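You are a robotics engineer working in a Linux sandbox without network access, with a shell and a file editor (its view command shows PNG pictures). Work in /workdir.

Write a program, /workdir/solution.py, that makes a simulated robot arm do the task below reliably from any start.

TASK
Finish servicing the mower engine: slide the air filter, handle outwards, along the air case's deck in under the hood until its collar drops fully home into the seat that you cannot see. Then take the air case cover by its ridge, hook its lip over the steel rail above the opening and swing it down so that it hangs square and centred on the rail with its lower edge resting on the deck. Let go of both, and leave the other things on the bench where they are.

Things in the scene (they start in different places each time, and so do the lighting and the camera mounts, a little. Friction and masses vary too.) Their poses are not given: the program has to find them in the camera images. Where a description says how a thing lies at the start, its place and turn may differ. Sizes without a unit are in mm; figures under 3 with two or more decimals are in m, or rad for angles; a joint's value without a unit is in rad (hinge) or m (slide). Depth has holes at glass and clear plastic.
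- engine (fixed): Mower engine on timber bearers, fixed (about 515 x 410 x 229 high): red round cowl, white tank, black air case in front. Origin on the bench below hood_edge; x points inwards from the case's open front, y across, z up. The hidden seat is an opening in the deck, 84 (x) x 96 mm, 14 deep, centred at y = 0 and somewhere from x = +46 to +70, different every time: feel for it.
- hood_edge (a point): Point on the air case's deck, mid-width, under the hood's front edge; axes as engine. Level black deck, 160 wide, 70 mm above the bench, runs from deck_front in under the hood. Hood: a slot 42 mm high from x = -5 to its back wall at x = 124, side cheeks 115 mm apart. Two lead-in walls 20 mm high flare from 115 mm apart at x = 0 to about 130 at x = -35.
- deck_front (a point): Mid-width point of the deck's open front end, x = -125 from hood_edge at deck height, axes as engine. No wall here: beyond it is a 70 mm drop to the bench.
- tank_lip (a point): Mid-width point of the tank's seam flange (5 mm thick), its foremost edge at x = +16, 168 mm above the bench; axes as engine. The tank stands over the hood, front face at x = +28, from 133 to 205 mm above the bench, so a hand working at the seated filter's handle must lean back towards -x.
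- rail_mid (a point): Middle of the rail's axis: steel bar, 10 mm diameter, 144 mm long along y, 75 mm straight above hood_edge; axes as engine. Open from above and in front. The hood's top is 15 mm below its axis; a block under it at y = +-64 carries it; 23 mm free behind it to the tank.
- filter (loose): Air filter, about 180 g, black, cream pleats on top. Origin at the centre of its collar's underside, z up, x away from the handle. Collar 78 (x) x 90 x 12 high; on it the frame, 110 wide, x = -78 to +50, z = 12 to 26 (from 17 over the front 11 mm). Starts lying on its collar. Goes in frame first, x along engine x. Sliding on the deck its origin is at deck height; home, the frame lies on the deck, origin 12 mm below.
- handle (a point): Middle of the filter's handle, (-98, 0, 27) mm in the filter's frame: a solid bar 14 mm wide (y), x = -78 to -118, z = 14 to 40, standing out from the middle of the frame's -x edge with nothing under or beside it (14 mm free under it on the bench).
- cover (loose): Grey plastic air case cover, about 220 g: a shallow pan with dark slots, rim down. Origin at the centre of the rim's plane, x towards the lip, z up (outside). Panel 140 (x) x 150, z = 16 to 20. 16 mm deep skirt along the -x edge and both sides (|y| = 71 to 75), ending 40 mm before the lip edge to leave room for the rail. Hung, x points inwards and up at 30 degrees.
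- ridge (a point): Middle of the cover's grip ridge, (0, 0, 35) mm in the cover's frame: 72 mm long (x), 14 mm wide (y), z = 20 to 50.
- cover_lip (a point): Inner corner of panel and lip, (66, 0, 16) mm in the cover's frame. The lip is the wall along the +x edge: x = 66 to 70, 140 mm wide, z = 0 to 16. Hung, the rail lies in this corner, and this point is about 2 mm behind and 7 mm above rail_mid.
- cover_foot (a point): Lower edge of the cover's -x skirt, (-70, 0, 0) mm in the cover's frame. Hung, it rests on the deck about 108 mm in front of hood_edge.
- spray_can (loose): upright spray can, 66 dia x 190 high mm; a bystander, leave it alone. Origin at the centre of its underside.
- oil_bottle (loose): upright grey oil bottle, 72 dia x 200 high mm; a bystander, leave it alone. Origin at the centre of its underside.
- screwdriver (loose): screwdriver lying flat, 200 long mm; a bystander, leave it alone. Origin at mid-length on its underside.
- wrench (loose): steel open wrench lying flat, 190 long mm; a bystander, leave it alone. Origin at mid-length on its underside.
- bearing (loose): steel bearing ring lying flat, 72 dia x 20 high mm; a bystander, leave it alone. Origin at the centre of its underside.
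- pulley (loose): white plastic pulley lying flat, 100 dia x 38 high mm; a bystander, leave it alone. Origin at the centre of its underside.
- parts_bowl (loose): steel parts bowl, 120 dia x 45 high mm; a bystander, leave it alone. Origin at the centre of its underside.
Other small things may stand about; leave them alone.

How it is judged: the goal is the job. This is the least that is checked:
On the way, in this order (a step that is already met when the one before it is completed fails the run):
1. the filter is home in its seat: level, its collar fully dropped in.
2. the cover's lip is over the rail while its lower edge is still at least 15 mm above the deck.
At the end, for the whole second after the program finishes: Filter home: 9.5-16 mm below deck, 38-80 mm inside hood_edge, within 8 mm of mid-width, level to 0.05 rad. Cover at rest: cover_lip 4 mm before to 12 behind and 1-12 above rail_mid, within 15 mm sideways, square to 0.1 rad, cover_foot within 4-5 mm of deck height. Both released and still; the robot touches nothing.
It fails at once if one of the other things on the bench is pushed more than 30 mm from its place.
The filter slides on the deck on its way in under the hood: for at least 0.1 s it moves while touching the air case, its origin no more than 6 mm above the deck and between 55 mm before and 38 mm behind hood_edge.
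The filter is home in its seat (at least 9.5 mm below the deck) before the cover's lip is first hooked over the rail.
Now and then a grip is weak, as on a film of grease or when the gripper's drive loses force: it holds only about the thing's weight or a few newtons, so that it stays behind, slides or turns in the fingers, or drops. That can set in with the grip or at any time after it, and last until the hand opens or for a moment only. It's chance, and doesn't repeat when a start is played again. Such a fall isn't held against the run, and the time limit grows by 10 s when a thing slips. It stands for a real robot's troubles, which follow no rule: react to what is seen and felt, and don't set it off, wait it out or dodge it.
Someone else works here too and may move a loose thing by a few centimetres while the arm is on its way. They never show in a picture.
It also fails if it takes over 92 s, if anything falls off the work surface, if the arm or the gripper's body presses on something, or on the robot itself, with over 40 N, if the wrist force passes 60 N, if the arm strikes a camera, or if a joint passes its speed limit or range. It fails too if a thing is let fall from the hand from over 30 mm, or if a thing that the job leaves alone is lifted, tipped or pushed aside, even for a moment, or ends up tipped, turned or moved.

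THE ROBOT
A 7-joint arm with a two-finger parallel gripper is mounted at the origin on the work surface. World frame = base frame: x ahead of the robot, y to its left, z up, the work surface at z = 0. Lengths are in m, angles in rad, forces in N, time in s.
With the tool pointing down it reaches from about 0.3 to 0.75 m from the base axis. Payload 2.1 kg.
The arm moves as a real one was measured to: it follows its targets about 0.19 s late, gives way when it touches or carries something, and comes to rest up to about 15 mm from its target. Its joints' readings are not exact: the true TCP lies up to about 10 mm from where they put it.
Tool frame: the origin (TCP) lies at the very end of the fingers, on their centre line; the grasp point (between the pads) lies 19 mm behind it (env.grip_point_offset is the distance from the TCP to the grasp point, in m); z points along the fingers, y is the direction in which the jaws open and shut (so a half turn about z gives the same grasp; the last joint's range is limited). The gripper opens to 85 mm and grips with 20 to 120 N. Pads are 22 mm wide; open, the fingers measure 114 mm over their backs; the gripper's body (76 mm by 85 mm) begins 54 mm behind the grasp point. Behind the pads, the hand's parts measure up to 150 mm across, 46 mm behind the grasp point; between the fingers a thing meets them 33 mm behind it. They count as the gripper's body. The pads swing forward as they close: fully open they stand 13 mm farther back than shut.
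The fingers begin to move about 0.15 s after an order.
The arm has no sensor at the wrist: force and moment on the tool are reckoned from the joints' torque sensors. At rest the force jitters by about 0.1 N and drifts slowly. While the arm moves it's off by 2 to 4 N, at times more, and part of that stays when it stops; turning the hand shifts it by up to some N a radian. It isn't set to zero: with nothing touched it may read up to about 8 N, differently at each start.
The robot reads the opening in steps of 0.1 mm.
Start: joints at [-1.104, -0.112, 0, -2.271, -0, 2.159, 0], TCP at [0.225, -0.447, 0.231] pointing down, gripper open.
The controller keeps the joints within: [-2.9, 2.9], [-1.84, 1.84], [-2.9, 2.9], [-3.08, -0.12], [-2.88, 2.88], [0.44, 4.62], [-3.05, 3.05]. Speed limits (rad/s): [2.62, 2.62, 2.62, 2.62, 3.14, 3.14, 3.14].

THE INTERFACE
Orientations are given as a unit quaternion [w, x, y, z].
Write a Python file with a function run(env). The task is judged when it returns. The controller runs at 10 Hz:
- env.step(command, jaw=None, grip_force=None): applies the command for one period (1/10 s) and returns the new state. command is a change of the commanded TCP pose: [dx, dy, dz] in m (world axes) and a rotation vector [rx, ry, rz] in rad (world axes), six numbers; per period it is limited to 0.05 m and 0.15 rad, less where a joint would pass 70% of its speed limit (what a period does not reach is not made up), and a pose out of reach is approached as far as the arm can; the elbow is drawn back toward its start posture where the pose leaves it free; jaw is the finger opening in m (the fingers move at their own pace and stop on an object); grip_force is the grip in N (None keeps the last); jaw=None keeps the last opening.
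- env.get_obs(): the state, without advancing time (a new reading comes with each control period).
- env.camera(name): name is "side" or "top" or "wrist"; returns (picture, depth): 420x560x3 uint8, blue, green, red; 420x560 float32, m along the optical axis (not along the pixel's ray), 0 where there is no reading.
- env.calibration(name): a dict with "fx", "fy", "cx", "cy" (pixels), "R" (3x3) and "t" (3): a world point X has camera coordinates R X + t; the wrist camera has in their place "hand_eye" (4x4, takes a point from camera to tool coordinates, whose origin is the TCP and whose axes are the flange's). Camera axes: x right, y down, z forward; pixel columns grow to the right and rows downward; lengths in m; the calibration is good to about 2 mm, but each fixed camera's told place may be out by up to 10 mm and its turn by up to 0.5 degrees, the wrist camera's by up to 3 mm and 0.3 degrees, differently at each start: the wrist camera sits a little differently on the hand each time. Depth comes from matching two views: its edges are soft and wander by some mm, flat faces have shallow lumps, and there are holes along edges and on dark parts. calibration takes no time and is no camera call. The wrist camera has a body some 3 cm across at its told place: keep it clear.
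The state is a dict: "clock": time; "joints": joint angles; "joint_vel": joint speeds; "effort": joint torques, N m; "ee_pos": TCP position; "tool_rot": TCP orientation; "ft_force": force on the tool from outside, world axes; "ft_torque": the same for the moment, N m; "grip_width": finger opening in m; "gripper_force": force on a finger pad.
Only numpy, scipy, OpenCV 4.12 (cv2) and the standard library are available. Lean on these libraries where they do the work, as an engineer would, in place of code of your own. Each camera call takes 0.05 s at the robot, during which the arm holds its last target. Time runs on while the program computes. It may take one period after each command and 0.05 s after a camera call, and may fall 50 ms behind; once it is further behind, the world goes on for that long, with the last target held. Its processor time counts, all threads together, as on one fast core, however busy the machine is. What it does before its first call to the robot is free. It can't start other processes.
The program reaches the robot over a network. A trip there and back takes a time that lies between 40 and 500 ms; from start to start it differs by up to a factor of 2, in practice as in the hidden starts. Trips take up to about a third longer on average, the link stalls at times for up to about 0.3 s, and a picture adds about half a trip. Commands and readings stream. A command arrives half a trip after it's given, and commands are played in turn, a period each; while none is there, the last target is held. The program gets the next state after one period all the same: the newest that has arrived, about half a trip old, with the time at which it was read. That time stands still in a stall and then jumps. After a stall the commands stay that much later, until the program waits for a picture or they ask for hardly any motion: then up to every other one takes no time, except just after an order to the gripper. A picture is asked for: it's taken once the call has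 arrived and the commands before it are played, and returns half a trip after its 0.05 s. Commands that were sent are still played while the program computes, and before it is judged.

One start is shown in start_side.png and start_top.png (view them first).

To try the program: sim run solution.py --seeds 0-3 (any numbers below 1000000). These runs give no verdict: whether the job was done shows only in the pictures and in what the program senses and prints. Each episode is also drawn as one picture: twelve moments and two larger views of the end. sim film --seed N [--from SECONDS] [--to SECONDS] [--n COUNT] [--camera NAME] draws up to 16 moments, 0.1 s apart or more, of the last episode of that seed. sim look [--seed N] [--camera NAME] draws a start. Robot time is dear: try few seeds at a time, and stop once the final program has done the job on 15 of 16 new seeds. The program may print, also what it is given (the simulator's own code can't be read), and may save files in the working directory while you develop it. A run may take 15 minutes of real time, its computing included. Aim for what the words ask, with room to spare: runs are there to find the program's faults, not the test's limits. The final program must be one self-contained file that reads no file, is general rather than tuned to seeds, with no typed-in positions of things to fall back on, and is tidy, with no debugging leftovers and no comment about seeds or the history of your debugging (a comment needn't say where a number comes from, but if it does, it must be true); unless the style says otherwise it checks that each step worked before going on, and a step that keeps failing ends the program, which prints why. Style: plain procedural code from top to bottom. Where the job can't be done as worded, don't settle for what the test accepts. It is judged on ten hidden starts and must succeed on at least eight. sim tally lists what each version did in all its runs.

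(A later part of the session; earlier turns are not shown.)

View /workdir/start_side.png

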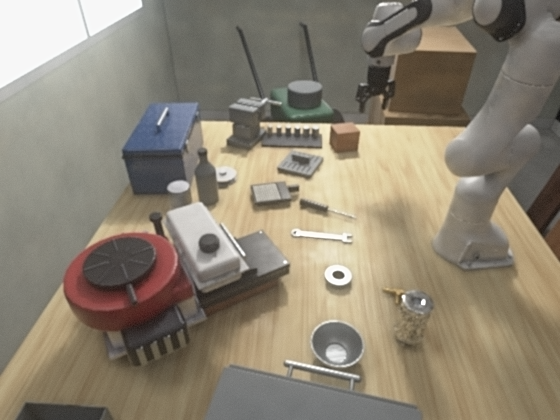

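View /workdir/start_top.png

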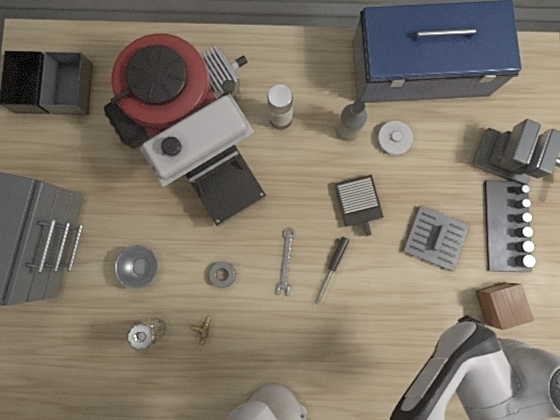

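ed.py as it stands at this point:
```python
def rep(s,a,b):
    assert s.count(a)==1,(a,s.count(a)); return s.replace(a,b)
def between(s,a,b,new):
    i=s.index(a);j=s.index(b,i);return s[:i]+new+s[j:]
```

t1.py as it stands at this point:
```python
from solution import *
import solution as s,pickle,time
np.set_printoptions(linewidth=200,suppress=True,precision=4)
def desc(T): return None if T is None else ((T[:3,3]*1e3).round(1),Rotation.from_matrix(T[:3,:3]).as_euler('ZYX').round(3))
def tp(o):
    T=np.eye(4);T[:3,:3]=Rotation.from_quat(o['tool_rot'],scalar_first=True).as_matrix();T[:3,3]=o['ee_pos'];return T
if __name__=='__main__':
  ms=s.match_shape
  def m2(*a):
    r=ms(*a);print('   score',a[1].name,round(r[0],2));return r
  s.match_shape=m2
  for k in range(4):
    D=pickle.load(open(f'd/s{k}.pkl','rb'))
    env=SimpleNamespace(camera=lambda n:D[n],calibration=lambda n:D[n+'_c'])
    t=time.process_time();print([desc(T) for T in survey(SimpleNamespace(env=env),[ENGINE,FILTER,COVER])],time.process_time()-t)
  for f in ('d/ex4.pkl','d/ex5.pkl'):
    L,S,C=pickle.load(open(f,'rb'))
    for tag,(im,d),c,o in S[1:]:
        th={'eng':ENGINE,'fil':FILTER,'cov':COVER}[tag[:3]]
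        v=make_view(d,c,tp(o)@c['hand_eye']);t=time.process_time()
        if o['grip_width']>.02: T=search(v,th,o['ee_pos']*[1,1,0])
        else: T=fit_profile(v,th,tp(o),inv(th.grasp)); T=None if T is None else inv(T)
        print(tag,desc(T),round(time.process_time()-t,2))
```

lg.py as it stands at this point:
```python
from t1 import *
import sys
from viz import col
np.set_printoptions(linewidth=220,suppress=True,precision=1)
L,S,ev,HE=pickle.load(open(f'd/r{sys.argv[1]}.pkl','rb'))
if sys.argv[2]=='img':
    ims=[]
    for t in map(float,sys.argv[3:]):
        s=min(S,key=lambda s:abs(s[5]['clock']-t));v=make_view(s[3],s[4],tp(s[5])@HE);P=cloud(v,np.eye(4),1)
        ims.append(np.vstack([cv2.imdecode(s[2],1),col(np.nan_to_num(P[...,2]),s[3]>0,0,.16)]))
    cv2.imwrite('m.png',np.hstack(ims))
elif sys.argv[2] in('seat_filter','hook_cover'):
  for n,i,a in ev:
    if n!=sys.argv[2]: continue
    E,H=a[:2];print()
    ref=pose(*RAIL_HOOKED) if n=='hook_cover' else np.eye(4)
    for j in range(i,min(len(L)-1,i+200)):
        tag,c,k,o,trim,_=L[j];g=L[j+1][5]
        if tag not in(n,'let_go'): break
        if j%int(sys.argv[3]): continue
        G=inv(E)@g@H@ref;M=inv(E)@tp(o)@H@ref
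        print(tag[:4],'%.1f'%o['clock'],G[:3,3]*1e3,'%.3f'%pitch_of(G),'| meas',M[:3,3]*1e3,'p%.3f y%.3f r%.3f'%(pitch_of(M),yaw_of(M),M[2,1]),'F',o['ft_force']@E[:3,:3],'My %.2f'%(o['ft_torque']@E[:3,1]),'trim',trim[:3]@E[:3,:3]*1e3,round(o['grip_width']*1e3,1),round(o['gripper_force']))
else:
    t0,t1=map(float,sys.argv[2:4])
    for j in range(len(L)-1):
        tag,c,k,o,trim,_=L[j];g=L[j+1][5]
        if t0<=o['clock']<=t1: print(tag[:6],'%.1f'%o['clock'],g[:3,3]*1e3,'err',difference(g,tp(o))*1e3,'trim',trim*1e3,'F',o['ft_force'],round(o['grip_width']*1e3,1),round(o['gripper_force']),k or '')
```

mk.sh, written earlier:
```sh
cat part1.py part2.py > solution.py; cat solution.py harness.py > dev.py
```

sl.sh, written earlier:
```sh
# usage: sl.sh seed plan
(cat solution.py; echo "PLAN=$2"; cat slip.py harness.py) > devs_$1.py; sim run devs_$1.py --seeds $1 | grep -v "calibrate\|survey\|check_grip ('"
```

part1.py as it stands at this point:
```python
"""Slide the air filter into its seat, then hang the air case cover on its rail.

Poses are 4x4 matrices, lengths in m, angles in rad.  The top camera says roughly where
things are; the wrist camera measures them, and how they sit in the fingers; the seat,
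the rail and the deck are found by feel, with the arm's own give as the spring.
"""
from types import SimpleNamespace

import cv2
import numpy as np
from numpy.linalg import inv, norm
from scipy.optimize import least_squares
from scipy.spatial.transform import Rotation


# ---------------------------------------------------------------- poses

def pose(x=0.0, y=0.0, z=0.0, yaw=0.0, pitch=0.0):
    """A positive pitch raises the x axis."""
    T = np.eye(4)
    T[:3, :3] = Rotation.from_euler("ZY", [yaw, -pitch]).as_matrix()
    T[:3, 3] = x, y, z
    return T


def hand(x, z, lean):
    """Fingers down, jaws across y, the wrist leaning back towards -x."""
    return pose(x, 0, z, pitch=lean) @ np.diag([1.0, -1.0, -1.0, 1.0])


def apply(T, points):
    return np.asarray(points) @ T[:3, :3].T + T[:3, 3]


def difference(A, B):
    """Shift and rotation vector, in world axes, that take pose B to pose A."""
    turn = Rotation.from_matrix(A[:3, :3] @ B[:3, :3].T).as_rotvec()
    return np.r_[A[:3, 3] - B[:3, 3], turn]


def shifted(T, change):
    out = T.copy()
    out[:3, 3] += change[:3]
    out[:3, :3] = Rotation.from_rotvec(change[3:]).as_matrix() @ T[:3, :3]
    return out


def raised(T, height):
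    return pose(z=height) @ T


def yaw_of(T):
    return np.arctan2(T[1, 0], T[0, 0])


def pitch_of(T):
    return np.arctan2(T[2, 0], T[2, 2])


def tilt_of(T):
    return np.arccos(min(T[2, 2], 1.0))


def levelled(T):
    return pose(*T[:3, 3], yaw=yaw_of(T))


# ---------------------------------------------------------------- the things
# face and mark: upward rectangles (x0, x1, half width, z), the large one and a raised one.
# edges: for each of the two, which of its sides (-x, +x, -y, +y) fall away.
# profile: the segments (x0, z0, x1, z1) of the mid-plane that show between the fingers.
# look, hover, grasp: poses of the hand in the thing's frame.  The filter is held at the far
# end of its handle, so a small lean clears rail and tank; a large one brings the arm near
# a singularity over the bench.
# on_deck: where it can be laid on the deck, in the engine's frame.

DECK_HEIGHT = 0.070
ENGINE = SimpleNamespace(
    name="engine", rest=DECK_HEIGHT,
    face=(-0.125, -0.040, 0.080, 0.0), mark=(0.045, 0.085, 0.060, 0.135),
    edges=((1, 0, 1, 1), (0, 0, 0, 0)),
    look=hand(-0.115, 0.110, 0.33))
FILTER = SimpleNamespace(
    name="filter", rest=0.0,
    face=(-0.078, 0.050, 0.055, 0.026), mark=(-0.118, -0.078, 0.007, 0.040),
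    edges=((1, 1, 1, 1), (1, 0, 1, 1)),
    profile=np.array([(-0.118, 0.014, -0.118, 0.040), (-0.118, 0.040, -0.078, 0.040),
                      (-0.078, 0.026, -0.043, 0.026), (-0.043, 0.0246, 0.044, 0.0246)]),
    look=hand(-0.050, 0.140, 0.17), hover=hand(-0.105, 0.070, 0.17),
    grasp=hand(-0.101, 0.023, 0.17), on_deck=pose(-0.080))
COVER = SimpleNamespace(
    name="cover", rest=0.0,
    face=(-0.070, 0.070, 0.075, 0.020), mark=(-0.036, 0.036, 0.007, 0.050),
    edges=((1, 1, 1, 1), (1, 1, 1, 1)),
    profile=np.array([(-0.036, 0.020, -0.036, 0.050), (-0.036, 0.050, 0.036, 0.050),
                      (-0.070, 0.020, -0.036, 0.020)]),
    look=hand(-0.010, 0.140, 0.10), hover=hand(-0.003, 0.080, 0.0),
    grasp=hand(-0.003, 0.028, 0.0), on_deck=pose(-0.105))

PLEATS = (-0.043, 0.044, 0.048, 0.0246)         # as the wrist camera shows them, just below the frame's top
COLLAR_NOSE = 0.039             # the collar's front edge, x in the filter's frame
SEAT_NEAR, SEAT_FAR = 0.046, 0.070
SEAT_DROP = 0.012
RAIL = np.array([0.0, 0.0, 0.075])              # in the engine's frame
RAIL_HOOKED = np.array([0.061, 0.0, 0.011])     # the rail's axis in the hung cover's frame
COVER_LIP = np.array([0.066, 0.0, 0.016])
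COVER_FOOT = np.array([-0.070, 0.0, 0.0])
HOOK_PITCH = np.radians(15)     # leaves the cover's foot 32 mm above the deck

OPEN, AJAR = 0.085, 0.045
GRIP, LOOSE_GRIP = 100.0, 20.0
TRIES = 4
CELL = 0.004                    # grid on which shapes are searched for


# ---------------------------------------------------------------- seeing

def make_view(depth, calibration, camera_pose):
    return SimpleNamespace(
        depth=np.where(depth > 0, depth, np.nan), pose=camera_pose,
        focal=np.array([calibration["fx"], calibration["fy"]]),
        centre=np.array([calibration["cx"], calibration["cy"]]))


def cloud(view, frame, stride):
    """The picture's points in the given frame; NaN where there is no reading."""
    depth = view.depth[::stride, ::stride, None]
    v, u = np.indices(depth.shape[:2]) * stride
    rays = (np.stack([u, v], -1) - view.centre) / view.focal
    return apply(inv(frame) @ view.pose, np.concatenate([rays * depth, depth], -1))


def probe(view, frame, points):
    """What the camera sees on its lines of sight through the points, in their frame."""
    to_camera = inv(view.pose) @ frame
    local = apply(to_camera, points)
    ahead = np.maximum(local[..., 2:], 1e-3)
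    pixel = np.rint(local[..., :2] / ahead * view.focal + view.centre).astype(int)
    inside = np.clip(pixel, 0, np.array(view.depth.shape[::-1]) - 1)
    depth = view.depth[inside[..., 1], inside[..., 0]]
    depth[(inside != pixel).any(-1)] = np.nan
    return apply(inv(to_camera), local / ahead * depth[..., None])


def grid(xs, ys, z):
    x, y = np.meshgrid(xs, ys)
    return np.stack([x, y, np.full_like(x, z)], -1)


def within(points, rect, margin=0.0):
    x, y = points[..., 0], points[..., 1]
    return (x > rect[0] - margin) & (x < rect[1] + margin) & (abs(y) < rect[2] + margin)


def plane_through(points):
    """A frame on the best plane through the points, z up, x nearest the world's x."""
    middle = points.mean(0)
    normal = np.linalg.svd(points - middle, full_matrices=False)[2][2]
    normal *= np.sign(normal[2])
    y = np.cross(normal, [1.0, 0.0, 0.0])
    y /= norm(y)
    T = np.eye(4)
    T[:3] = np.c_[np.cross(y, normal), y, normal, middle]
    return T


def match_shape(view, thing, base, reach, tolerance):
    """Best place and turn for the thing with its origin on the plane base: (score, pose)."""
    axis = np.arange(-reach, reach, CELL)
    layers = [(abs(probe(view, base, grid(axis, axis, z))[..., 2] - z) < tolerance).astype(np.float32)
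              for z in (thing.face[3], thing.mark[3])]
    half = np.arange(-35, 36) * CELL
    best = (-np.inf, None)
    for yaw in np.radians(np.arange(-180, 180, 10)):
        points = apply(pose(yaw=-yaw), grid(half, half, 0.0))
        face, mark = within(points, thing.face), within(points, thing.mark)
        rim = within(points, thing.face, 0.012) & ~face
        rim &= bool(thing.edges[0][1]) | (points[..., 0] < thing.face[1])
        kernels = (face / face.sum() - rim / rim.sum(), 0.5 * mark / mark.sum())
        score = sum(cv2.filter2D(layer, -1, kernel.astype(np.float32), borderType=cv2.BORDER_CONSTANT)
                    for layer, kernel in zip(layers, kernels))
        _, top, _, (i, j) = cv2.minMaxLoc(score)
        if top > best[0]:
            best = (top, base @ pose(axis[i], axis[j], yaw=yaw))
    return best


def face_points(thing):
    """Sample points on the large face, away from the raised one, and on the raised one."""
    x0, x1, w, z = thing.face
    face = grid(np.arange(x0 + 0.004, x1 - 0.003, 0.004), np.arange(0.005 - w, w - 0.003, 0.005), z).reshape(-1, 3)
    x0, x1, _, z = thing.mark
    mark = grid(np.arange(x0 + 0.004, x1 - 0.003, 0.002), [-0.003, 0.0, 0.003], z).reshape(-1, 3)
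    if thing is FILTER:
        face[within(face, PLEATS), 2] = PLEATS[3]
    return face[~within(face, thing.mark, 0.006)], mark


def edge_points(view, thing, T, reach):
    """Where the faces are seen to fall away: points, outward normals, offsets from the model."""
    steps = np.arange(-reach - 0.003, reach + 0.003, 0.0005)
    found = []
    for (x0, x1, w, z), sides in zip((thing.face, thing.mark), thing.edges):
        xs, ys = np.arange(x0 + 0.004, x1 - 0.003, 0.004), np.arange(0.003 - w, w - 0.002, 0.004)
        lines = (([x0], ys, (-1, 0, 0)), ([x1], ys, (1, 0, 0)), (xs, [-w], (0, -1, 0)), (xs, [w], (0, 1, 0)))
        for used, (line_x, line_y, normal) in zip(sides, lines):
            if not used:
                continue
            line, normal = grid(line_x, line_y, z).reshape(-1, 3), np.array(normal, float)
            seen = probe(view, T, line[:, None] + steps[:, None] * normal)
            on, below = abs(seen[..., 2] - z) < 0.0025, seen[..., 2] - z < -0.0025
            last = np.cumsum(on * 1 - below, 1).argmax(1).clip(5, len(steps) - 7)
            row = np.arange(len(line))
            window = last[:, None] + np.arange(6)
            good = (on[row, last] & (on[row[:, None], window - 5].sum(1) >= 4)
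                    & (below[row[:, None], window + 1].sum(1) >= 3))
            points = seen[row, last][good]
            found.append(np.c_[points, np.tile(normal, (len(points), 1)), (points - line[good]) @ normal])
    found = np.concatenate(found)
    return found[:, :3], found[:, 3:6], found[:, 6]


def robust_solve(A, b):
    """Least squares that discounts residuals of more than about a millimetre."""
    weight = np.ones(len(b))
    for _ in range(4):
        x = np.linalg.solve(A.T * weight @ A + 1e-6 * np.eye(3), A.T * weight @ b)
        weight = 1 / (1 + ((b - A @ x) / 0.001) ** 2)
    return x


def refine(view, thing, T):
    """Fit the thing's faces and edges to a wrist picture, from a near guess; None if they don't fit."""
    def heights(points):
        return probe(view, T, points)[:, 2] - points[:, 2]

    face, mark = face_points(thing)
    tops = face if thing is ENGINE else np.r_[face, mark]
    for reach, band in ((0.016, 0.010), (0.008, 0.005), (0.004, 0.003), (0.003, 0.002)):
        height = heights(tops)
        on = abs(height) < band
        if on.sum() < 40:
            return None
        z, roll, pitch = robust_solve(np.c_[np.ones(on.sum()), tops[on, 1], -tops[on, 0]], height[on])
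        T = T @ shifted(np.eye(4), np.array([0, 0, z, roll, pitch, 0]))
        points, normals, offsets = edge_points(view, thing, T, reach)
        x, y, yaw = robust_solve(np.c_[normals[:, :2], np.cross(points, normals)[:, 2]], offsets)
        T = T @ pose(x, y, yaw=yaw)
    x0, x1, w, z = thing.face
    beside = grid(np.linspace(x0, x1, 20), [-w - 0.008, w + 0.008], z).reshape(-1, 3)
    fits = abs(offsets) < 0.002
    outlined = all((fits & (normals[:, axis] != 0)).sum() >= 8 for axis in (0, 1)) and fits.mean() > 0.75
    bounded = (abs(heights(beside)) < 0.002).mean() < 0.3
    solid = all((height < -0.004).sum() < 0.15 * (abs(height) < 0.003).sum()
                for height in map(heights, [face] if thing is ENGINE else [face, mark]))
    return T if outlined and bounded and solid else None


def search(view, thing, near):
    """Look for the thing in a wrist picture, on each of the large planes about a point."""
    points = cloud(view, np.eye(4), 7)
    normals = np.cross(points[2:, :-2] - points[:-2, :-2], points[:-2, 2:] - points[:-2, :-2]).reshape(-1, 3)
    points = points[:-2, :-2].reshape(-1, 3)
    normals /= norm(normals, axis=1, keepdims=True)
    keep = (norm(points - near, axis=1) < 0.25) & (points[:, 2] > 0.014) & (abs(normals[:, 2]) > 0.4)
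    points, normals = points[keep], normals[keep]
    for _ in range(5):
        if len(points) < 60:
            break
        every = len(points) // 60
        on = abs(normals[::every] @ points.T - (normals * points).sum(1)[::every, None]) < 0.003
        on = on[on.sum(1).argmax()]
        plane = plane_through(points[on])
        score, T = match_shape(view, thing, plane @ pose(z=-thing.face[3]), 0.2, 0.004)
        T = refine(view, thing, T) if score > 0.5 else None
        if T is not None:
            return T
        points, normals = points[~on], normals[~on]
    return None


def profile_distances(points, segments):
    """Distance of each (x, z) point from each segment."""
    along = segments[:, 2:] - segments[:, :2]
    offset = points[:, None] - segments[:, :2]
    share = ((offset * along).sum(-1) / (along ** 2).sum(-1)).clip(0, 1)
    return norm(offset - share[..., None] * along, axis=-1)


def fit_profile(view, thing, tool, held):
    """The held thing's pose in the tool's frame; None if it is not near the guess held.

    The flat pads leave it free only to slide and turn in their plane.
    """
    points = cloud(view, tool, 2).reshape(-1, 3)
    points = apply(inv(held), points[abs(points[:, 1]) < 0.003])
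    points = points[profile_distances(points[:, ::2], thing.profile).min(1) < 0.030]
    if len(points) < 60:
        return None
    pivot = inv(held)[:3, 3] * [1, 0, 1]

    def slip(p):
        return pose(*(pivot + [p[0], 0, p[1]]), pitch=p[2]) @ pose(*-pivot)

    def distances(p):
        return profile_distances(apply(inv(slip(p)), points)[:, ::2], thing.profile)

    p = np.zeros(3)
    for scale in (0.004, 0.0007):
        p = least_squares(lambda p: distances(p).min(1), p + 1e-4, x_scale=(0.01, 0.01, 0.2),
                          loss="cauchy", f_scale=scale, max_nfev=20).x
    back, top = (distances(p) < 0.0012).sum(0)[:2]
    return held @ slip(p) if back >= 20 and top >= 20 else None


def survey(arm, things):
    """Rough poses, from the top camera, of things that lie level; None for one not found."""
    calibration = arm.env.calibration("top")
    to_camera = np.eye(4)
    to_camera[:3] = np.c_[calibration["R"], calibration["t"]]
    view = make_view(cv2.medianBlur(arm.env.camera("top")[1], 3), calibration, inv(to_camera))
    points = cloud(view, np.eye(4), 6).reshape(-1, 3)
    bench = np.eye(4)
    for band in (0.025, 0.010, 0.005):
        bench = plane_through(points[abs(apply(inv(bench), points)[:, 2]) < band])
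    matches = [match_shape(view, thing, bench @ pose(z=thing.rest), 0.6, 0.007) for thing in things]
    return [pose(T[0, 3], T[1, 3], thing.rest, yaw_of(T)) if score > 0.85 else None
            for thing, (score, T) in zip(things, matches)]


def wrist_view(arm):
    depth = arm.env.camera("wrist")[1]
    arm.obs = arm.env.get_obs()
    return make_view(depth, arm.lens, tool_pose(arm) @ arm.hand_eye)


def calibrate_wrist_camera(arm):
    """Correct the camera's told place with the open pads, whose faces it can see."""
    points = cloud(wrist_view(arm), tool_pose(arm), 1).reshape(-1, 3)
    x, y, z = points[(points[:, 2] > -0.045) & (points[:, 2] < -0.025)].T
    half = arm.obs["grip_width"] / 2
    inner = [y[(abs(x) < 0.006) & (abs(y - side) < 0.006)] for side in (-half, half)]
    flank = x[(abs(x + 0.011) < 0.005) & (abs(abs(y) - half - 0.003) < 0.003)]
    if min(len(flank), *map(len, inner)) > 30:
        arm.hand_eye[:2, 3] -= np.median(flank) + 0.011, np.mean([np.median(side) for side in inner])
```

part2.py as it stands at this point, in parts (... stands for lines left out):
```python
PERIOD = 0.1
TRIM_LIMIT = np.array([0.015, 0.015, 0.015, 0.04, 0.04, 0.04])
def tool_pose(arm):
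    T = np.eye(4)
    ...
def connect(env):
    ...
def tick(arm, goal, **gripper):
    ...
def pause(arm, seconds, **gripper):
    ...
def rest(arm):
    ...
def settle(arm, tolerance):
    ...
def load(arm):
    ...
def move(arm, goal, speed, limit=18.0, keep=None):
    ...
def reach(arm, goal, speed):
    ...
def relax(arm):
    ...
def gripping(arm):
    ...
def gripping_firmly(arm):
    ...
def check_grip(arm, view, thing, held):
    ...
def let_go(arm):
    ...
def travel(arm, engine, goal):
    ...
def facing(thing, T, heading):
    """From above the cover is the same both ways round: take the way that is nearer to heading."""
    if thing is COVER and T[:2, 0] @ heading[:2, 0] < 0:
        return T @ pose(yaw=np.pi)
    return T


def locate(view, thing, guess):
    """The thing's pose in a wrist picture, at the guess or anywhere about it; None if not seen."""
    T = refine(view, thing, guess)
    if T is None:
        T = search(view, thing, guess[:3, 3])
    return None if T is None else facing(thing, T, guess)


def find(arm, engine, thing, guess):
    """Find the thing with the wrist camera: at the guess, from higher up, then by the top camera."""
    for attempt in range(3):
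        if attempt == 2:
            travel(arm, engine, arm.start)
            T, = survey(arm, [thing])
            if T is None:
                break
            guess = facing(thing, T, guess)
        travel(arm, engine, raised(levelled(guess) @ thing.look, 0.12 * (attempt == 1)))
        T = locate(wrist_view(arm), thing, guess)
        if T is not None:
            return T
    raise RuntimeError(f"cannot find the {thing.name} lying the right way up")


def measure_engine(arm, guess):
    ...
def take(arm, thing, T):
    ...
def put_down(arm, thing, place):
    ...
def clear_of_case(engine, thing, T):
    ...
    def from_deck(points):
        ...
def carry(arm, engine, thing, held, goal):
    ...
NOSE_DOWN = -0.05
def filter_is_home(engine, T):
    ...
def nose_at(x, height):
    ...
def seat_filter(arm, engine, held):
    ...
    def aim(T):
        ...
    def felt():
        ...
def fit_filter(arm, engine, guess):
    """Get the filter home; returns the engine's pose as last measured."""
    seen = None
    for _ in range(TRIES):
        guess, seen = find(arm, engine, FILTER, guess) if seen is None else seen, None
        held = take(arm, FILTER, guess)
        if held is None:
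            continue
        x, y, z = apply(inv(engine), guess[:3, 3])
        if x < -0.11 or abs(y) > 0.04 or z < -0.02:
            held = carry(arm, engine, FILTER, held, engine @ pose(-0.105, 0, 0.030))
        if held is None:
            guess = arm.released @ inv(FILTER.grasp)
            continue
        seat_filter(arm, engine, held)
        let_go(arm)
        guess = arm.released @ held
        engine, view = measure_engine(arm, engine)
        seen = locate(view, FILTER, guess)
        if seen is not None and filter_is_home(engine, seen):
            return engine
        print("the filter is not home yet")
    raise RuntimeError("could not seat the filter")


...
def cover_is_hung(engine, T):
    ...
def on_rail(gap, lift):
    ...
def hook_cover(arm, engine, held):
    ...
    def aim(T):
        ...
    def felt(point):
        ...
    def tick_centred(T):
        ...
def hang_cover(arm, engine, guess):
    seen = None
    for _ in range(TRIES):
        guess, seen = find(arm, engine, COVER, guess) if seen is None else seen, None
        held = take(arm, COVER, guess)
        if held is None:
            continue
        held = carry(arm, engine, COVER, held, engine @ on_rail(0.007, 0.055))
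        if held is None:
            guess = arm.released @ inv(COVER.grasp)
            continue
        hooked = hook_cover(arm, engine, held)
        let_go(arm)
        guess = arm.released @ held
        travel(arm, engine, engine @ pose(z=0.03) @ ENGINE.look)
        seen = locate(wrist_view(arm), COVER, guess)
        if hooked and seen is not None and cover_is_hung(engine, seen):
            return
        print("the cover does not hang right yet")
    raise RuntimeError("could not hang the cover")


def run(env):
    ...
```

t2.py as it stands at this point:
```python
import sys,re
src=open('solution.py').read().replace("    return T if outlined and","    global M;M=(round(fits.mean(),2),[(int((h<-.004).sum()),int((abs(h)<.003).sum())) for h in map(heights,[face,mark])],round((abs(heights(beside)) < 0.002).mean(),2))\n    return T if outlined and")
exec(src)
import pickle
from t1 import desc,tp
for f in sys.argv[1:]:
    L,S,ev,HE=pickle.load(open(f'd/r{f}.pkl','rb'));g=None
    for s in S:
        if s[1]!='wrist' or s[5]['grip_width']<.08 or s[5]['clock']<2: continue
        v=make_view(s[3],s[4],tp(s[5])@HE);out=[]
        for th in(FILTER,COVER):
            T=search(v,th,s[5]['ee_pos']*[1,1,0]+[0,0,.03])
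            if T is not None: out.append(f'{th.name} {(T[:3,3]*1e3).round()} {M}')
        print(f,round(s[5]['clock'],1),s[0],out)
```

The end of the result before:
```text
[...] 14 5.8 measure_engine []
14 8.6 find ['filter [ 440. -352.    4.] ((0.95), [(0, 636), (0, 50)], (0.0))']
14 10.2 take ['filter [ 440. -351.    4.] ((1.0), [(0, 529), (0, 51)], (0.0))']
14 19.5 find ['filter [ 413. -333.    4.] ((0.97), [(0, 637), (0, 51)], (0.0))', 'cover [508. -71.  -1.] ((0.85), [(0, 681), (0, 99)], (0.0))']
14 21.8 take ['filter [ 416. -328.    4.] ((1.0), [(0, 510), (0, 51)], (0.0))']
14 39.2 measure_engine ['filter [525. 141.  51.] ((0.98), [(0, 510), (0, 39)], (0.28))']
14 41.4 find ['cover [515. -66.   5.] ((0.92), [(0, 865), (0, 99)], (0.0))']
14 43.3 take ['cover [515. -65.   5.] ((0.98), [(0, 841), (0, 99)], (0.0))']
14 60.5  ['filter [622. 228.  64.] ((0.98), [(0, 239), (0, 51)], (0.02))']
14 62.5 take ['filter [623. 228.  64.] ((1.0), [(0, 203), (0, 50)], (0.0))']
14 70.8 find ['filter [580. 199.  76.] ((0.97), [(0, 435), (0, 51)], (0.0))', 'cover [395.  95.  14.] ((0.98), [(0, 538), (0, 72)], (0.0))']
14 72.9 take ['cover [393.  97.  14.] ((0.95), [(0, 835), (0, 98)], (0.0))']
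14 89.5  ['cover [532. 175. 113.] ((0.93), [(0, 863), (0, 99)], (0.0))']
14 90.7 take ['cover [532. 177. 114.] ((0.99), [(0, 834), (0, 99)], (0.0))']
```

```bash
cd /workdir; python3 - <<'E'
from ed import *
s=open('part1.py').read()
s=between(s,"    x0, x1, w, z = thing.face\n    beside","def search",'''    fits = abs(offsets) < 0.002
    if fits.mean() < 0.75 or any((fits & (normals[:, axis] != 0)).sum() < 8 for axis in (0, 1)):
        return None
    parts = [(thing.face, face)] if thing is ENGINE else [(thing.face, face), (thing.mark, mark)]
    for (x0, x1, w, z), points in parts:
        height, beside = heights(points), heights(grid(np.linspace(x0, x1, 20), [-w - 0.008, w + 0.008], z))
        seen_through = (height < -0.004).sum() >= 0.15 * (abs(height) < 0.003).sum()
        too_wide = (abs(beside) < 0.002).mean(1).max() > 0.4
        if seen_through or too_wide:
            return None
    return T


''')
s=rep(s,"return probe(view, T, points)[:, 2] - points[:, 2]","return (probe(view, T, points) - points)[..., 2]")
s=rep(s,"    if fits.mean() < 0.75 or any(","    if fits.sum() < 0.75 * len(fits) or any(")
open('part1.py','w').write(s)
s=open('part2.py').read()
s=between(s,"def locate","def find",'''def locate(view, engine, thing, guess):
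    """The thing's pose in a wrist picture, at the guess or anywhere about it; None if not seen."""
    guesses = [guess]
    if thing is FILTER:     # under the hood too little of it shows for a free search
        guesses += [engine @ pose(x, 0, -SEAT_DROP / 2) for x in np.arange(SEAT_FAR, 0, -0.015)]
    for start in guesses:
        T = refine(view, thing, start)
        if T is not None:
            return T
    T = search(view, thing, guess[:3, 3])
    return None if T is None else facing(thing, T, guess)


''')
s=s.replace("locate(wrist_view(arm), ","locate(wrist_view(arm), engine, ").replace("locate(view, FILTER","locate(view, engine, FILTER")
open('part2.py','w').write(s)
E
sh mk.sh; cat > t2.py <<'E'
import sys,pickle
from t1 import *
for f in sys.argv[1:]:
    L,S,ev,HE=pickle.load(open(f'd/r{f}.pkl','rb'));E=[a for n,i,a in ev if n=='find'][0][0]
    for s in S:
        if s[1]!='wrist' or s[5]['grip_width']<.08 or s[5]['clock']<2: continue
        v=make_view(s[3],s[4],tp(s[5])@HE);out=[]
        for th in(FILTER,COVER):
            T=locate(v,E,th,pose(*s[5]['ee_pos'][:2],.03))
            if T is not None: out.append(f'{th.name} {((inv(E)@T)[:3,3]*1e3).round()} {tilt_of(inv(E)@T):.3f}')
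        print(f,round(s[5]['clock'],1),s[0],out)
E
python3 t2.py 6 9 10 11 12 13 14 | grep -v " take"
```

```text
6 5.1 measure_engine []
6 7.9 find ['filter [-407. -438.  -72.] 0.010']
6 33.7 measure_engine ['filter [ 60.  -4. -11.] 0.003']
6 35.2 find ['filter [ 57.  -4. -13.] 0.008']
6 36.9 find ['filter [ 57.  -9. -13.] 0.013']
6 51.8 measure_engine ['filter [ 63.  -0. -12.] 0.009']
6 53.4 find ['filter [ 63.  -2. -12.] 0.005']
6 61.8 find ['cover [-208. -194.  -66.] 0.024']
6 64.2 find ['cover [-209. -198.  -66.] 0.027']
9 4.9 measure_engine []
9 7.5 find ['filter [-406. -438.  -72.] 0.006']
9 26.8 measure_engine ['filter [ 63.   0. -11.] 0.003']
9 28.5 find ['cover [-207. -185.  -72.] 0.004']
9 47.6  ['cover [-47.   0.  35.] 0.527']
10 4.9 measure_engine []
10 6.7 find ['filter [-184. -239.  -73.] 0.010']
10 24.4 measure_engine ['filter [ 64.   1. -12.] 0.004']
10 26.7 find ['cover [-429. -180.  -72.] 0.012']
10 46.6  ['cover [-47.  -7.  35.] 0.523']
11 5.4 measure_engine []
11 8.0 find ['filter [-202. -139.  -71.] 0.003']
11 26.6 measure_engine ['filter [ 50.  -3. -12.] 0.003']
11 29.2 find ['cover [-403. -296.  -74.] 0.012']
11 49.0  ['cover [-48.  -7.  35.] 0.525']
12 5.3 measure_engine []
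12 7.4 find ['filter [-183.  -89.  -71.] 0.003']
12 26.8 measure_engine ['filter [ 51.  -3. -11.] 0.001']
12 29.4 find ['cover [-459. -320.  -76.] 0.015']
12 38.4 find ['cover [-464. -330.  -76.] 0.015']
12 58.8  ['cover [-48.  -6.  35.] 0.525']
13 4.9 measure_engine []
13 7.2 find ['filter [-431. -200.  -73.] 0.015']
13 21.1 find ['filter [-433. -197.  -73.] 0.016']
13 40.6 measure_engine ['filter [ 72.  -1. -12.] 0.003']
13 43.4 find ['cover [-241. -130.  -71.] 0.008']
13 58.1 find ['cover [-217.  -27.  -72.] 0.010']
13 77.5  ['cover [-48.   2.  35.] 0.521']
14 5.8 measure_engine []
14 8.6 find ['filter [-408. -397.  -73.] 0.019']
14 19.5 find ['filter [-420. -367.  -73.] 0.026', 'cover [-201. -195.  -77.] 0.022']
14 39.2 measure_engine ['filter [ 56.   0. -12.] 0.005']
14 41.4 find ['cover [-193. -194.  -71.] 0.009']
14 60.5  ['filter [ 54.  -1. -12.] 0.006']
14 70.8 find ['filter [ 3. -4. -0.] 0.003', 'cover [-210.    6.  -60.] 0.132']
14 89.5  ['cover [-50.   0.  38.] 0.465']
```

```bash
cd /workdir; sh sl.sh 8 "[('carry',0,9,4,.0139),('hook_cover',0,10,None,.0139)]"; sh sl.sh 9 "[('seat_filter',0,30,None,.0139),('hook_cover',0,40,None,.0139)]"; sh sl.sh 10 "[('carry',0,24,None,.0139)]"
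```

```text
seed 8: ran (65.28 s, 1.0 s of it while the program computed)
  peaks (forces smoothed over 0.04 s; joint_speed as a share of its limit): {'wrist_N': 10.48, 'joint_speed': 0.27}; upsets: ['filter was moved 16 mm at 7.5 s']
  printed:
    log 15
      5.3 measure_engine [ 602.6  128.2   74.2 | y0.761 p-0.002 r-0.013]
      8.3 find filter[ 569.5 -171.1    5.6 | y-0.453 p0.013 r-0.008]
     14.4 EMULATED SLIP ('carry', 0, 9, 4, 0.0139)
     14.7 the filter is slipping
     21.0 find filter[ 566.3 -168.4    5.8 | y-0.445 p0.015 r-0.007]
     40.4 measure_engine [ 602.6  128.2   74.0 | y0.761 p-0.003 r-0.011]
     40.4 filter_is_home (True, '[  69.8   -2.5  -11.6 | y0.001 p0.002 r-0.003]')
     43.7 find cover[ 515.7 -365.9    5.5 | y-0.541 p0.011 r-0.013]
     53.8 EMULATED SLIP ('hook_cover', 0, 10, None, 0.0139)
     63.9 cover_is_hung (True, 'lip', array([ 0.9, -1.2,  6.8]), 'foot', array([-1.088e+02, -2.500e+00, -1.000e-01]), '[ -48.2   -1.9   34.9 | y0.011 p0.524 r-0.005]')
     63.9 done: the filter is home and the cover hangs on its rail
seed 8 drawn, picture: /workdir/pics/film_16_8.png
1 run
seed 9: ran (84.58 s, 1.12 s of it while the program computed)
  peaks (forces smoothed over 0.04 s; joint_speed as a share of its limit): {'wrist_N': 14.69, 'joint_speed': 0.29}; upsets: ['filter was moved 22 mm at 7.4 s']
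  printed:
    log 16
      5.2 measure_engine [ 656.3  225.7   74.9 | y0.761 p-0.001 r-0.015]
      8.6 find filter[ 537.8 -423.7    6.5 | y-0.637 p0.008 r-0.017]
     20.8 EMULATED SLIP ('seat_filter', 0, 30, None, 0.0139)
     24.8 measure_engine [ 656.4  225.4   74.9 | y0.759 p0.001 r-0.016]
     24.8 filter_is_home (False, '[ -13.9   -1.0   -0.1 | y0.003 p-0.003 r-0.000]')
     24.8 the filter is not home yet
     37.6 measure_engine [ 656.4  225.5   74.7 | y0.759 p-0.002 r-0.015]
     37.6 filter_is_home (False, '[ -52.9    0.8    0.0 | y0.054 p0.000 r0.001]')
     37.6 the filter is not home yet
     53.0 measure_engine [ 656.6  225.3   74.7 | y0.757 p-0.002 r-0.015]
     53.0 filter_is_home (True, '[  65.8   -2.2  -12.1 | y-0.008 p-0.004 r-0.001]')
     55.7 find cover[ 609.1  -85.6    5.7 | y-0.298 p0.012 r-0.012]
     60.9 no good grip on the cover
     64.2 find cover[ 609.4  -87.2    5.5 | y-0.306 p0.012 r-0.013]
     77.3 EMULATED SLIP ('hook_cover', 0, 40, None, 0.0139)
     83.2 cover_is_hung (True, 'lip', array([ 1.3, -0.7,  6.7]), 'foot', array([-1.085e+02, -1.300e+00, -1.000e-01]), '[ -47.9   -1.0   34.9 | y0.005 p0.523 r-0.002]')
     83.2 done: the filter is home and the cover hangs on its rail
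seed 9 drawn, picture: /workdir/pics/film_17_9.png
1 run
seed 10: ran (65.05 s, 1.1 s of it while the program computed)
  peaks (forces smoothed over 0.04 s; joint_speed as a share of its limit): {'wrist_N': 12.57, 'joint_speed': 0.32}
  printed:
    log 17
      5.2 measure_engine [ 639.8  228.9   73.8 | y0.522 p0.010 r-0.016]
      7.2 find filter[ 550.4 -132.3    2.7 | y-0.051 p0.008 r-0.015]
     14.8 EMULATED SLIP ('carry', 0, 24, None, 0.0139)
     15.1 the filter is slipping
     22.3 find filter[ 542.9 -132.6    2.6 | y-0.058 p0.008 r-0.018]
     40.7 measure_engine [ 639.9  229.0   73.8 | y0.522 p0.009 r-0.015]
     40.7 filter_is_home (True, '[  61.3    1.7  -11.9 | y0.012 p-0.001 r0.001]')
     43.7 find cover[ 533.3 -304.9    2.8 | y-0.153 p0.005 r-0.020]
     63.7 cover_is_hung (True, 'lip', array([ 1.8, -1.7,  6.8]), 'foot', array([-108. ,   -2.3,    0. ]), '[ -47.4   -2.0   35.0 | y0.005 p0.523 r-0.004]')
     63.7 done: the filter is home and the cover hangs on its rail
seed 10 drawn, picture: /workdir/pics/film_18_10.png
1 run
```

```bash
cd /workdir; python3 lg.py 16 seat_filter 3 | sed -n 14,50p; python3 lg.py 16 58.5 61.5 | cut -c1-75,112-200| awk 'NR%2'; python3 lg.py 15 14.4 18.5 | cut -c1-75,112-200 | awk 'NR%2'; python3 lg.py 15 img 14 21; sim film --seed 10 --from 14.6 --to 19.5 --n 12 --camera side
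```

```text
seat 21.7 [-11.   -3.9  -2. ] -0.059 | meas [-13.3  -0.3  -1.6] p-0.042 y0.001 r-0.000 F [-1.6  4.7 -1.8] My 0.11 trim [ 4.3 -3.   5.8] 13.9 3
let_ 22.0 [-13.3  -0.3  -1.6] -0.042 | meas [-13.3  -0.4  -1.7] p-0.043 y0.002 r-0.001 F [-1.3  4.8 -2.1] My 0.05 trim [0. 0. 0.] 13.9 3
let_ 22.3 [-13.3  -0.3  -1.6] -0.042 | meas [-13.3  -0.4  -1.7] p-0.043 y0.002 r-0.001 F [-1.   4.5 -2. ] My 0.03 trim [0. 0. 0.] 15.4 0
let_ 22.6 [-13.7  -0.3   1.1] -0.042 | meas [-14.   -1.8  -1.8] p-0.044 y-0.000 r-0.002 F [-0.3  3.7 -1.9] My 0.08 trim [0. 0. 0.] 45.0 0
let_ 22.9 [-17.3  -0.3  28.4] -0.042 | meas [-14.2  -2.2  -1.8] p-0.044 y-0.001 r-0.002 F [-0.6  3.5 -1.5] My 0.12 trim [0. 0. 0.] 45.0 0
let_ 23.2 [-19.9  -0.3  47.9] -0.042 | meas [-14.8  -4.5  16.2] p-0.040 y-0.002 r-0.008 F [-1.1  3.  -2.2] My 0.08 trim [0. 0. 0.] 45.0 0

seat 29.5 [-16.7  -0.7  -0.5] -0.004 | meas [-11.8   0.1   0.3] p0.002 y0.004 r0.001 F [-2.2  3.7 -0.9] My 0.22 trim [ 6.2 -3.2  0.3] 11.3 100
seat 29.8 [-32.9  -0.6   1.1] -0.014 | meas [-12.2  -0.6   0.2] p0.002 y0.003 r0.000 F [-1.   4.8 -0.3] My -0.01 trim [ 4.9 -2.5  0.2] 11.3 100
seat 30.1 [-55.3  -0.4   3.4] -0.028 | meas [-20.4  -1.9  -0.4] p-0.004 y-0.004 r0.001 F [ 1.9  4.2 -0.8] My -0.32 trim [ 3.  -1.5  0.1] 11.3 100
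seat 30.4 [-76.5  -0.1   5.6] -0.041 | meas [-43.2  -1.8  -0. ] p-0.017 y-0.010 r0.002 F [ 1.5  4.7 -1.6] My -0.27 trim [ 1.2 -0.6  0.1] 11.3 100
seat 30.7 [-89.   -0.    6.8] -0.049 | meas [-66.9  -4.    0.8] p-0.030 y-0.017 r0.002 F [ 0.2  3.8 -1.1] My 0.05 trim [ 0.1 -0.   0. ] 11.3 100
seat 31.0 [-90.   -0.    6.9] -0.050 | meas [-79.9  -3.7   1.4] p-0.038 y-0.019 r0.004 F [ 1.1  3.  -2.1] My 0.13 trim [0. 0. 0.] 11.3 100
seat 31.3 [-90.   -0.    6.9] -0.050 | meas [-81.2  -2.8   1.4] p-0.039 y-0.019 r0.004 F [ 0.7  3.1 -2.3] My 0.07 trim [0. 0. 0.] 11.3 99
seat 31.6 [-90.   -0.    6.9] -0.050 | meas [-85.   -1.3   2.2] p-0.048 y-0.007 r0.003 F [-1.   2.3 -3.4] My 0.15 trim [-8.5  1.1  6.7] 11.3 100
seat 31.9 [-90.   -0.    6.9] -0.050 | meas [-92.3   1.9   3.1] p-0.058 y0.001 r0.005 F [-1.3  2.6 -4.4] My 0.21 trim [-8.5  1.1  6.7] 11.3 99
seat 32.2 [-90.   -0.    6.9] -0.050 | meas [-92.4   2.    3.3] p-0.058 y0.001 r0.005 F [-0.2  3.4 -5.3] My 0.23 trim [-6.2 -0.7  9.8] 11.3 99
seat 32.5 [-90.   -0.    6.9] -0.050 | meas [-91.5   1.3   5.9] p-0.054 y0.001 r0.003 F [-0.9  3.2 -5. ] My 0.23 trim [-6.2 -0.7  9.8] 11.3 99
seat 32.8 [-75.    0.    2.1] -0.050 | meas [-91.5   1.3   6.1] p-0.054 y0.001 r0.002 F [-0.9  3.2 -4.6] My 0.27 trim [-6.2 -0.7  9.8] 11.3 99
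seat 33.1 [-60.    0.   -2.8] -0.050 | meas [-87.7   2.7   6.7] p-0.052 y0.009 r-0.000 F [-2.1  2.1 -3.4] My 0.37 trim [-6.2 -0.7  9.8] 11.3 99
seat 33.4 [-45.    0.   -6.2] -0.050 | meas [-73.8   5.    3.3] p-0.051 y0.023 r-0.000 F [-2.6  3.6 -4.8] My 0.23 trim [-6.2 -0.7  9.8] 11.3 99
seat 33.7 [-30.   -0.   -6.6] -0.050 | meas [-57.6   3.7   2.3] p-0.045 y0.025 r-0.004 F [-1.3  2.7 -1.7] My 0.34 trim [-6.2 -0.7  9.8] 11.3 99
seat 34.0 [-15.   -0.   -6.9] -0.050 | meas [-52.2   1.6   1. ] p-0.056 y0.030 r-0.004 F [-12.9   2.4   1.7] My 2.26 trim [-6.2 -0.7  9.8] 11.3 100
seat 34.3 [-15.   -0.   -6.9] -0.050 | meas [-51.4  -0.    0.6] p-0.071 y0.039 r-0.003 F [-15.3   1.9   2.2] My 3.08 trim [-6.2 -0.7  9.8] 11.3 100
let_ 34.6 [-26.    0.7   2.2] -0.056 | meas [-51.3  -0.2   0.7] p-0.073 y0.041 r-0.003 F [-15.4   1.8   1.8] My 3.02 trim [0. 0. 0.] 11.3 100
let_ 34.9 [-51.3  -0.2   0.7] -0.073 | meas [-51.6  -0.3   0.6] p-0.074 y0.040 r-0.002 F [-10.    3.    0.6] My 1.65 trim [0. 0. 0.] 11.3 100
let_ 35.2 [-51.3  -0.2   0.7] -0.073 | meas [-52.1  -0.2   0.2] p-0.075 y0.042 r-0.002 F [-1.8  2.7 -2.9] My -0.07 trim [0. 0. 0.] 18.5 0
let_ 35.5 [-51.6  -0.2   3.5] -0.073 | meas [-52.1  -0.2   0.2] p-0.075 y0.042 r-0.002 F [-1.8  2.9 -3. ] My -0.10 trim [0. 0. 0.] 45.0 0
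let_ 35.8 [-54.2  -0.2  30.9] -0.073 | meas [-51.9  -0.3   0.8] p-0.074 y0.042 r-0.003 F [-2.   3.  -3.1] My -0.05 trim [0. 0. 0.] 45.0 0
let_ 36.1 [-56.1  -0.2  50.5] -0.073 | meas [-50.3  -0.8  22.9] p-0.068 y0.044 r-0.006 F [-1.1  2.4 -3. ] My -0.08 trim [0. 0. 0.] 45.0 0

seat 41.4 [-50.3   0.7   0.6] 0.012 | meas [-50.9   1.8   0.1] p0.007 y0.054 r0.006 F [-3.6  2.1  1.4] My 0.30 trim [0. 0. 0.] 11.4 100
seat 41.7 [-66.    0.4   3.1] -0.013 | meas [-50.9   1.7   0.1] p0.007 y0.054 r0.006 F [-2.8  2.2  1. ] My 0.10 trim [0. 0. 0.] 11.4 100
seat 42.0 [-84.8   0.1   6.1] -0.042 | meas [-57.5  -0.4  -0.5] p-0.002 y0.037 r0.003 F [-0.1  3.6 -1.8] My -0.30 trim [0. 0. 0.] 11.4 99
seat 42.3 [-90.    0.    6.9] -0.050 | meas [-74.4  -1.4   1.2] p-0.028 y0.016 r0.004 F [-0.1  2.3 -3.4] My -0.05 trim [0. 0. 0.] 11.4 99
seat 42.6 [-90.    0.    6.9] -0.050 | meas [-81.5  -0.4   1.6] p-0.036 y0.010 r0.004 F [-0.5  2.4 -2.4] My 0.01 trim [0. 0. 0.] 11.4 99
seat 42.9 [-90.    0.    6.9] -0.050 | meas [-81.7  -0.4   1.6] p-0.037 y0.009 r0.004 F [ 0.4  2.1 -2.4] My -0.07 trim [-8.   1.4  6.8] 11.4 99
take 58.6 [606.  -82.8  36.4] err [  5.7  -1.8 -25.7  -5.5  -9.9  16.4] tri0.7] 45.0 0 
take 58.8 [606.  -82.8  33.2] err [  6.   -2.  -14.8  -5.4 -11.1  15.8] tri1. ] 45.0 0 
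take 59.0 [606.  -82.8  33.2] err [  6.4  -2.2  -4.6  -5.6 -11.9  15.3] tri2.3] 45.0 0 
take 59.2 [606.  -82.8  33.2] err [  6.4  -2.2  -1.   -5.6 -11.6  14.7] tri2.1] 45.0 0 
take 59.4 [606.  -82.8  33.2] err [  6.3  -2.2  -0.5  -5.7 -11.1  14. ] tri.3] F [-1.2  0.7 -1.3] 45.0 0 
take 59.6 [606.  -82.8  33.2] err [  6.3  -2.1  -0.5  -5.8 -11.   13.3] tri.3] F [-1.4  0.6 -1.4] 45.0 0 
take 59.8 [606.  -82.8  33.2] err [ 3.1 -1.  -1.1 -1.3 -2.9  8.1] trim [  6[-1.4  1.2 -2.6] 45.0 0 
take 60.0 [606.  -82.8  33.2] err [ 1.  -0.2 -0.9  0.6  0.3  5.8] trim [  6[-2.3  1.4 -1.6] 45.0 0 
take 60.2 [606.  -82.8  33.2] err [ 0.7 -0.2 -0.5  0.8  0.4  4.7] trim [  6[-2.5  1.2 -2. ] 45.0 0 {'jaw': 0.0}
take 60.4 [606.  -82.8  33.2] err [ 0.6 -0.1 -0.5  0.7  0.5  4.1] trim [  6[-2.4  1.  -1.6] 33.0 0 {'jaw': 0.0}
take 60.6 [606.  -82.8  33.2] err [-0.2 -0.1 -1.   1.1  2.   3.1] trim [  6[-1.4  1.6 -1.9] 11.8 99 {'jaw': 0.0}
take 60.8 [612.5 -85.   32.7] err [ 6.3 -2.3 -1.2 -4.9 -9.6 17.4] trim [  6[-1.7  1.7 -2.3] 13.5 21 {'jaw': 0.0}
let_go 61.1 [607.8 -83.3  33.4] err [ 1.6 -0.6 -0.2 -1.4 -2.5  4.5] trim [0 13.9 4 
let_go 61.3 [606.1 -82.7  33.7] err [ 0.  -0.   0.  -0.2  0.   0. ] trim [0 13.9 4 {'jaw': 0.045}
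carry 14.5 [ 479.8 -124.   126.9] err [-3.7  3.5 43.2 13.3 -1.9 11.7] trim .7 -1.3] 11.5 98 {'jaw': 0.0139}
put_do 14.8 [ 478.7 -123.2  126.9] err [-5.7  4.1  4.6 12.4  8.  16.1] trim2.1 -1.2] 13.9 3 
put_do 15.0 [ 479.  -123.6  126.9] err [-3.9  2.6  3.1 11.8  4.8  2.8] trim0.7  0.8] 13.9 3 {'jaw': 0.0}
put_do 15.2 [ 479.  -123.6  125.9] err [-3.9  2.7  2.1 11.7  4.8  3.1] trim0.8  1.9] 13.5 21 
put_do 15.4 [ 479.  -123.6  118.7] err [-3.9  2.7 -5.1 11.7  4.8  3.2] trim0.6  1.7] 13.5 21 
put_do 15.6 [ 479.  -123.6  106.1] err [ -3.3   2.4 -17.2  11.4   3.6   2.9 0.4 -0.1  6. ] 13.5 21 
put_do 15.8 [ 479.  -123.6   90.1] err [ -2.3   1.8 -31.4  11.1   3.8   2.30.1 0.2 9.6] 13.5 22 
put_do 16.0 [ 479.  -123.6   72.7] err [ -0.7   0.6 -38.    9.3   4.6   0.30.  0.5 6.5] 13.5 21 
put_do 16.2 [ 479.  -123.6   55.7] err [  1.2  -0.3 -33.9   5.4  -0.3  -1.2 0.4 -0.4  6. ] 13.5 21 
put_do 16.4 [ 479.  -123.6   41.2] err [  2.1  -0.8 -25.9   1.6  -4.6  -2.40.4 0.8 5.7] 13.5 21 
put_do 16.6 [ 479.  -123.6   31.1] err [  3.1  -1.7 -19.6  -1.1  -6.5  -4. 1.7 0.3 4.5] 13.5 20 
put_do 16.8 [ 479.  -123.6   27.2] err [  4.3  -2.7 -10.1  -3.4  -7.7  -5.70.1 0.7 3.8] 13.5 20 
put_do 17.0 [ 479.  -123.6   27.2] err [ 5.2 -3.2 -3.1 -4.6 -8.6 -6.5] trim0.6  3.8] 13.5 20 
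put_do 17.2 [ 479.  -123.6   27.2] err [ 5.3 -3.3 -1.9 -4.8 -8.5 -6.7] trim2 4.2] 13.5 20 
let_go 17.4 [ 477.6 -122.7   27.8] err [ 3.9 -2.5 -1.5 -3.5 -6.2 -4.9] trim 13.5 20 
let_go 17.6 [ 473.8 -120.3   29.2] err [ 0.  0. -0.  0.  0.  0.] trim [0. 020 
let_go 17.8 [ 473.8 -120.3   29.2] err [-0.  0. -0.  0.  0.  0.] trim [0. 020 {'jaw': 0.045}
let_go 18.0 [ 473.8 -120.3   29.2] err [ 0.  0.  0.  0. -0.  0.] trim [0. 0.7 0 {'jaw': 0.045}
let_go 18.2 [ 473.4 -120.1   32. ] err [-0.4  0.2  2.7 -0.  -0.   0. ] trim.9] 45.0 0 
let_go 18.4 [ 470.9 -119.    48.6] err [-2.8  1.3 19.4 -0.  -0.   0. ] trim.5] 45.0 0 
picture: /workdir/pics/part_1_10.png
```

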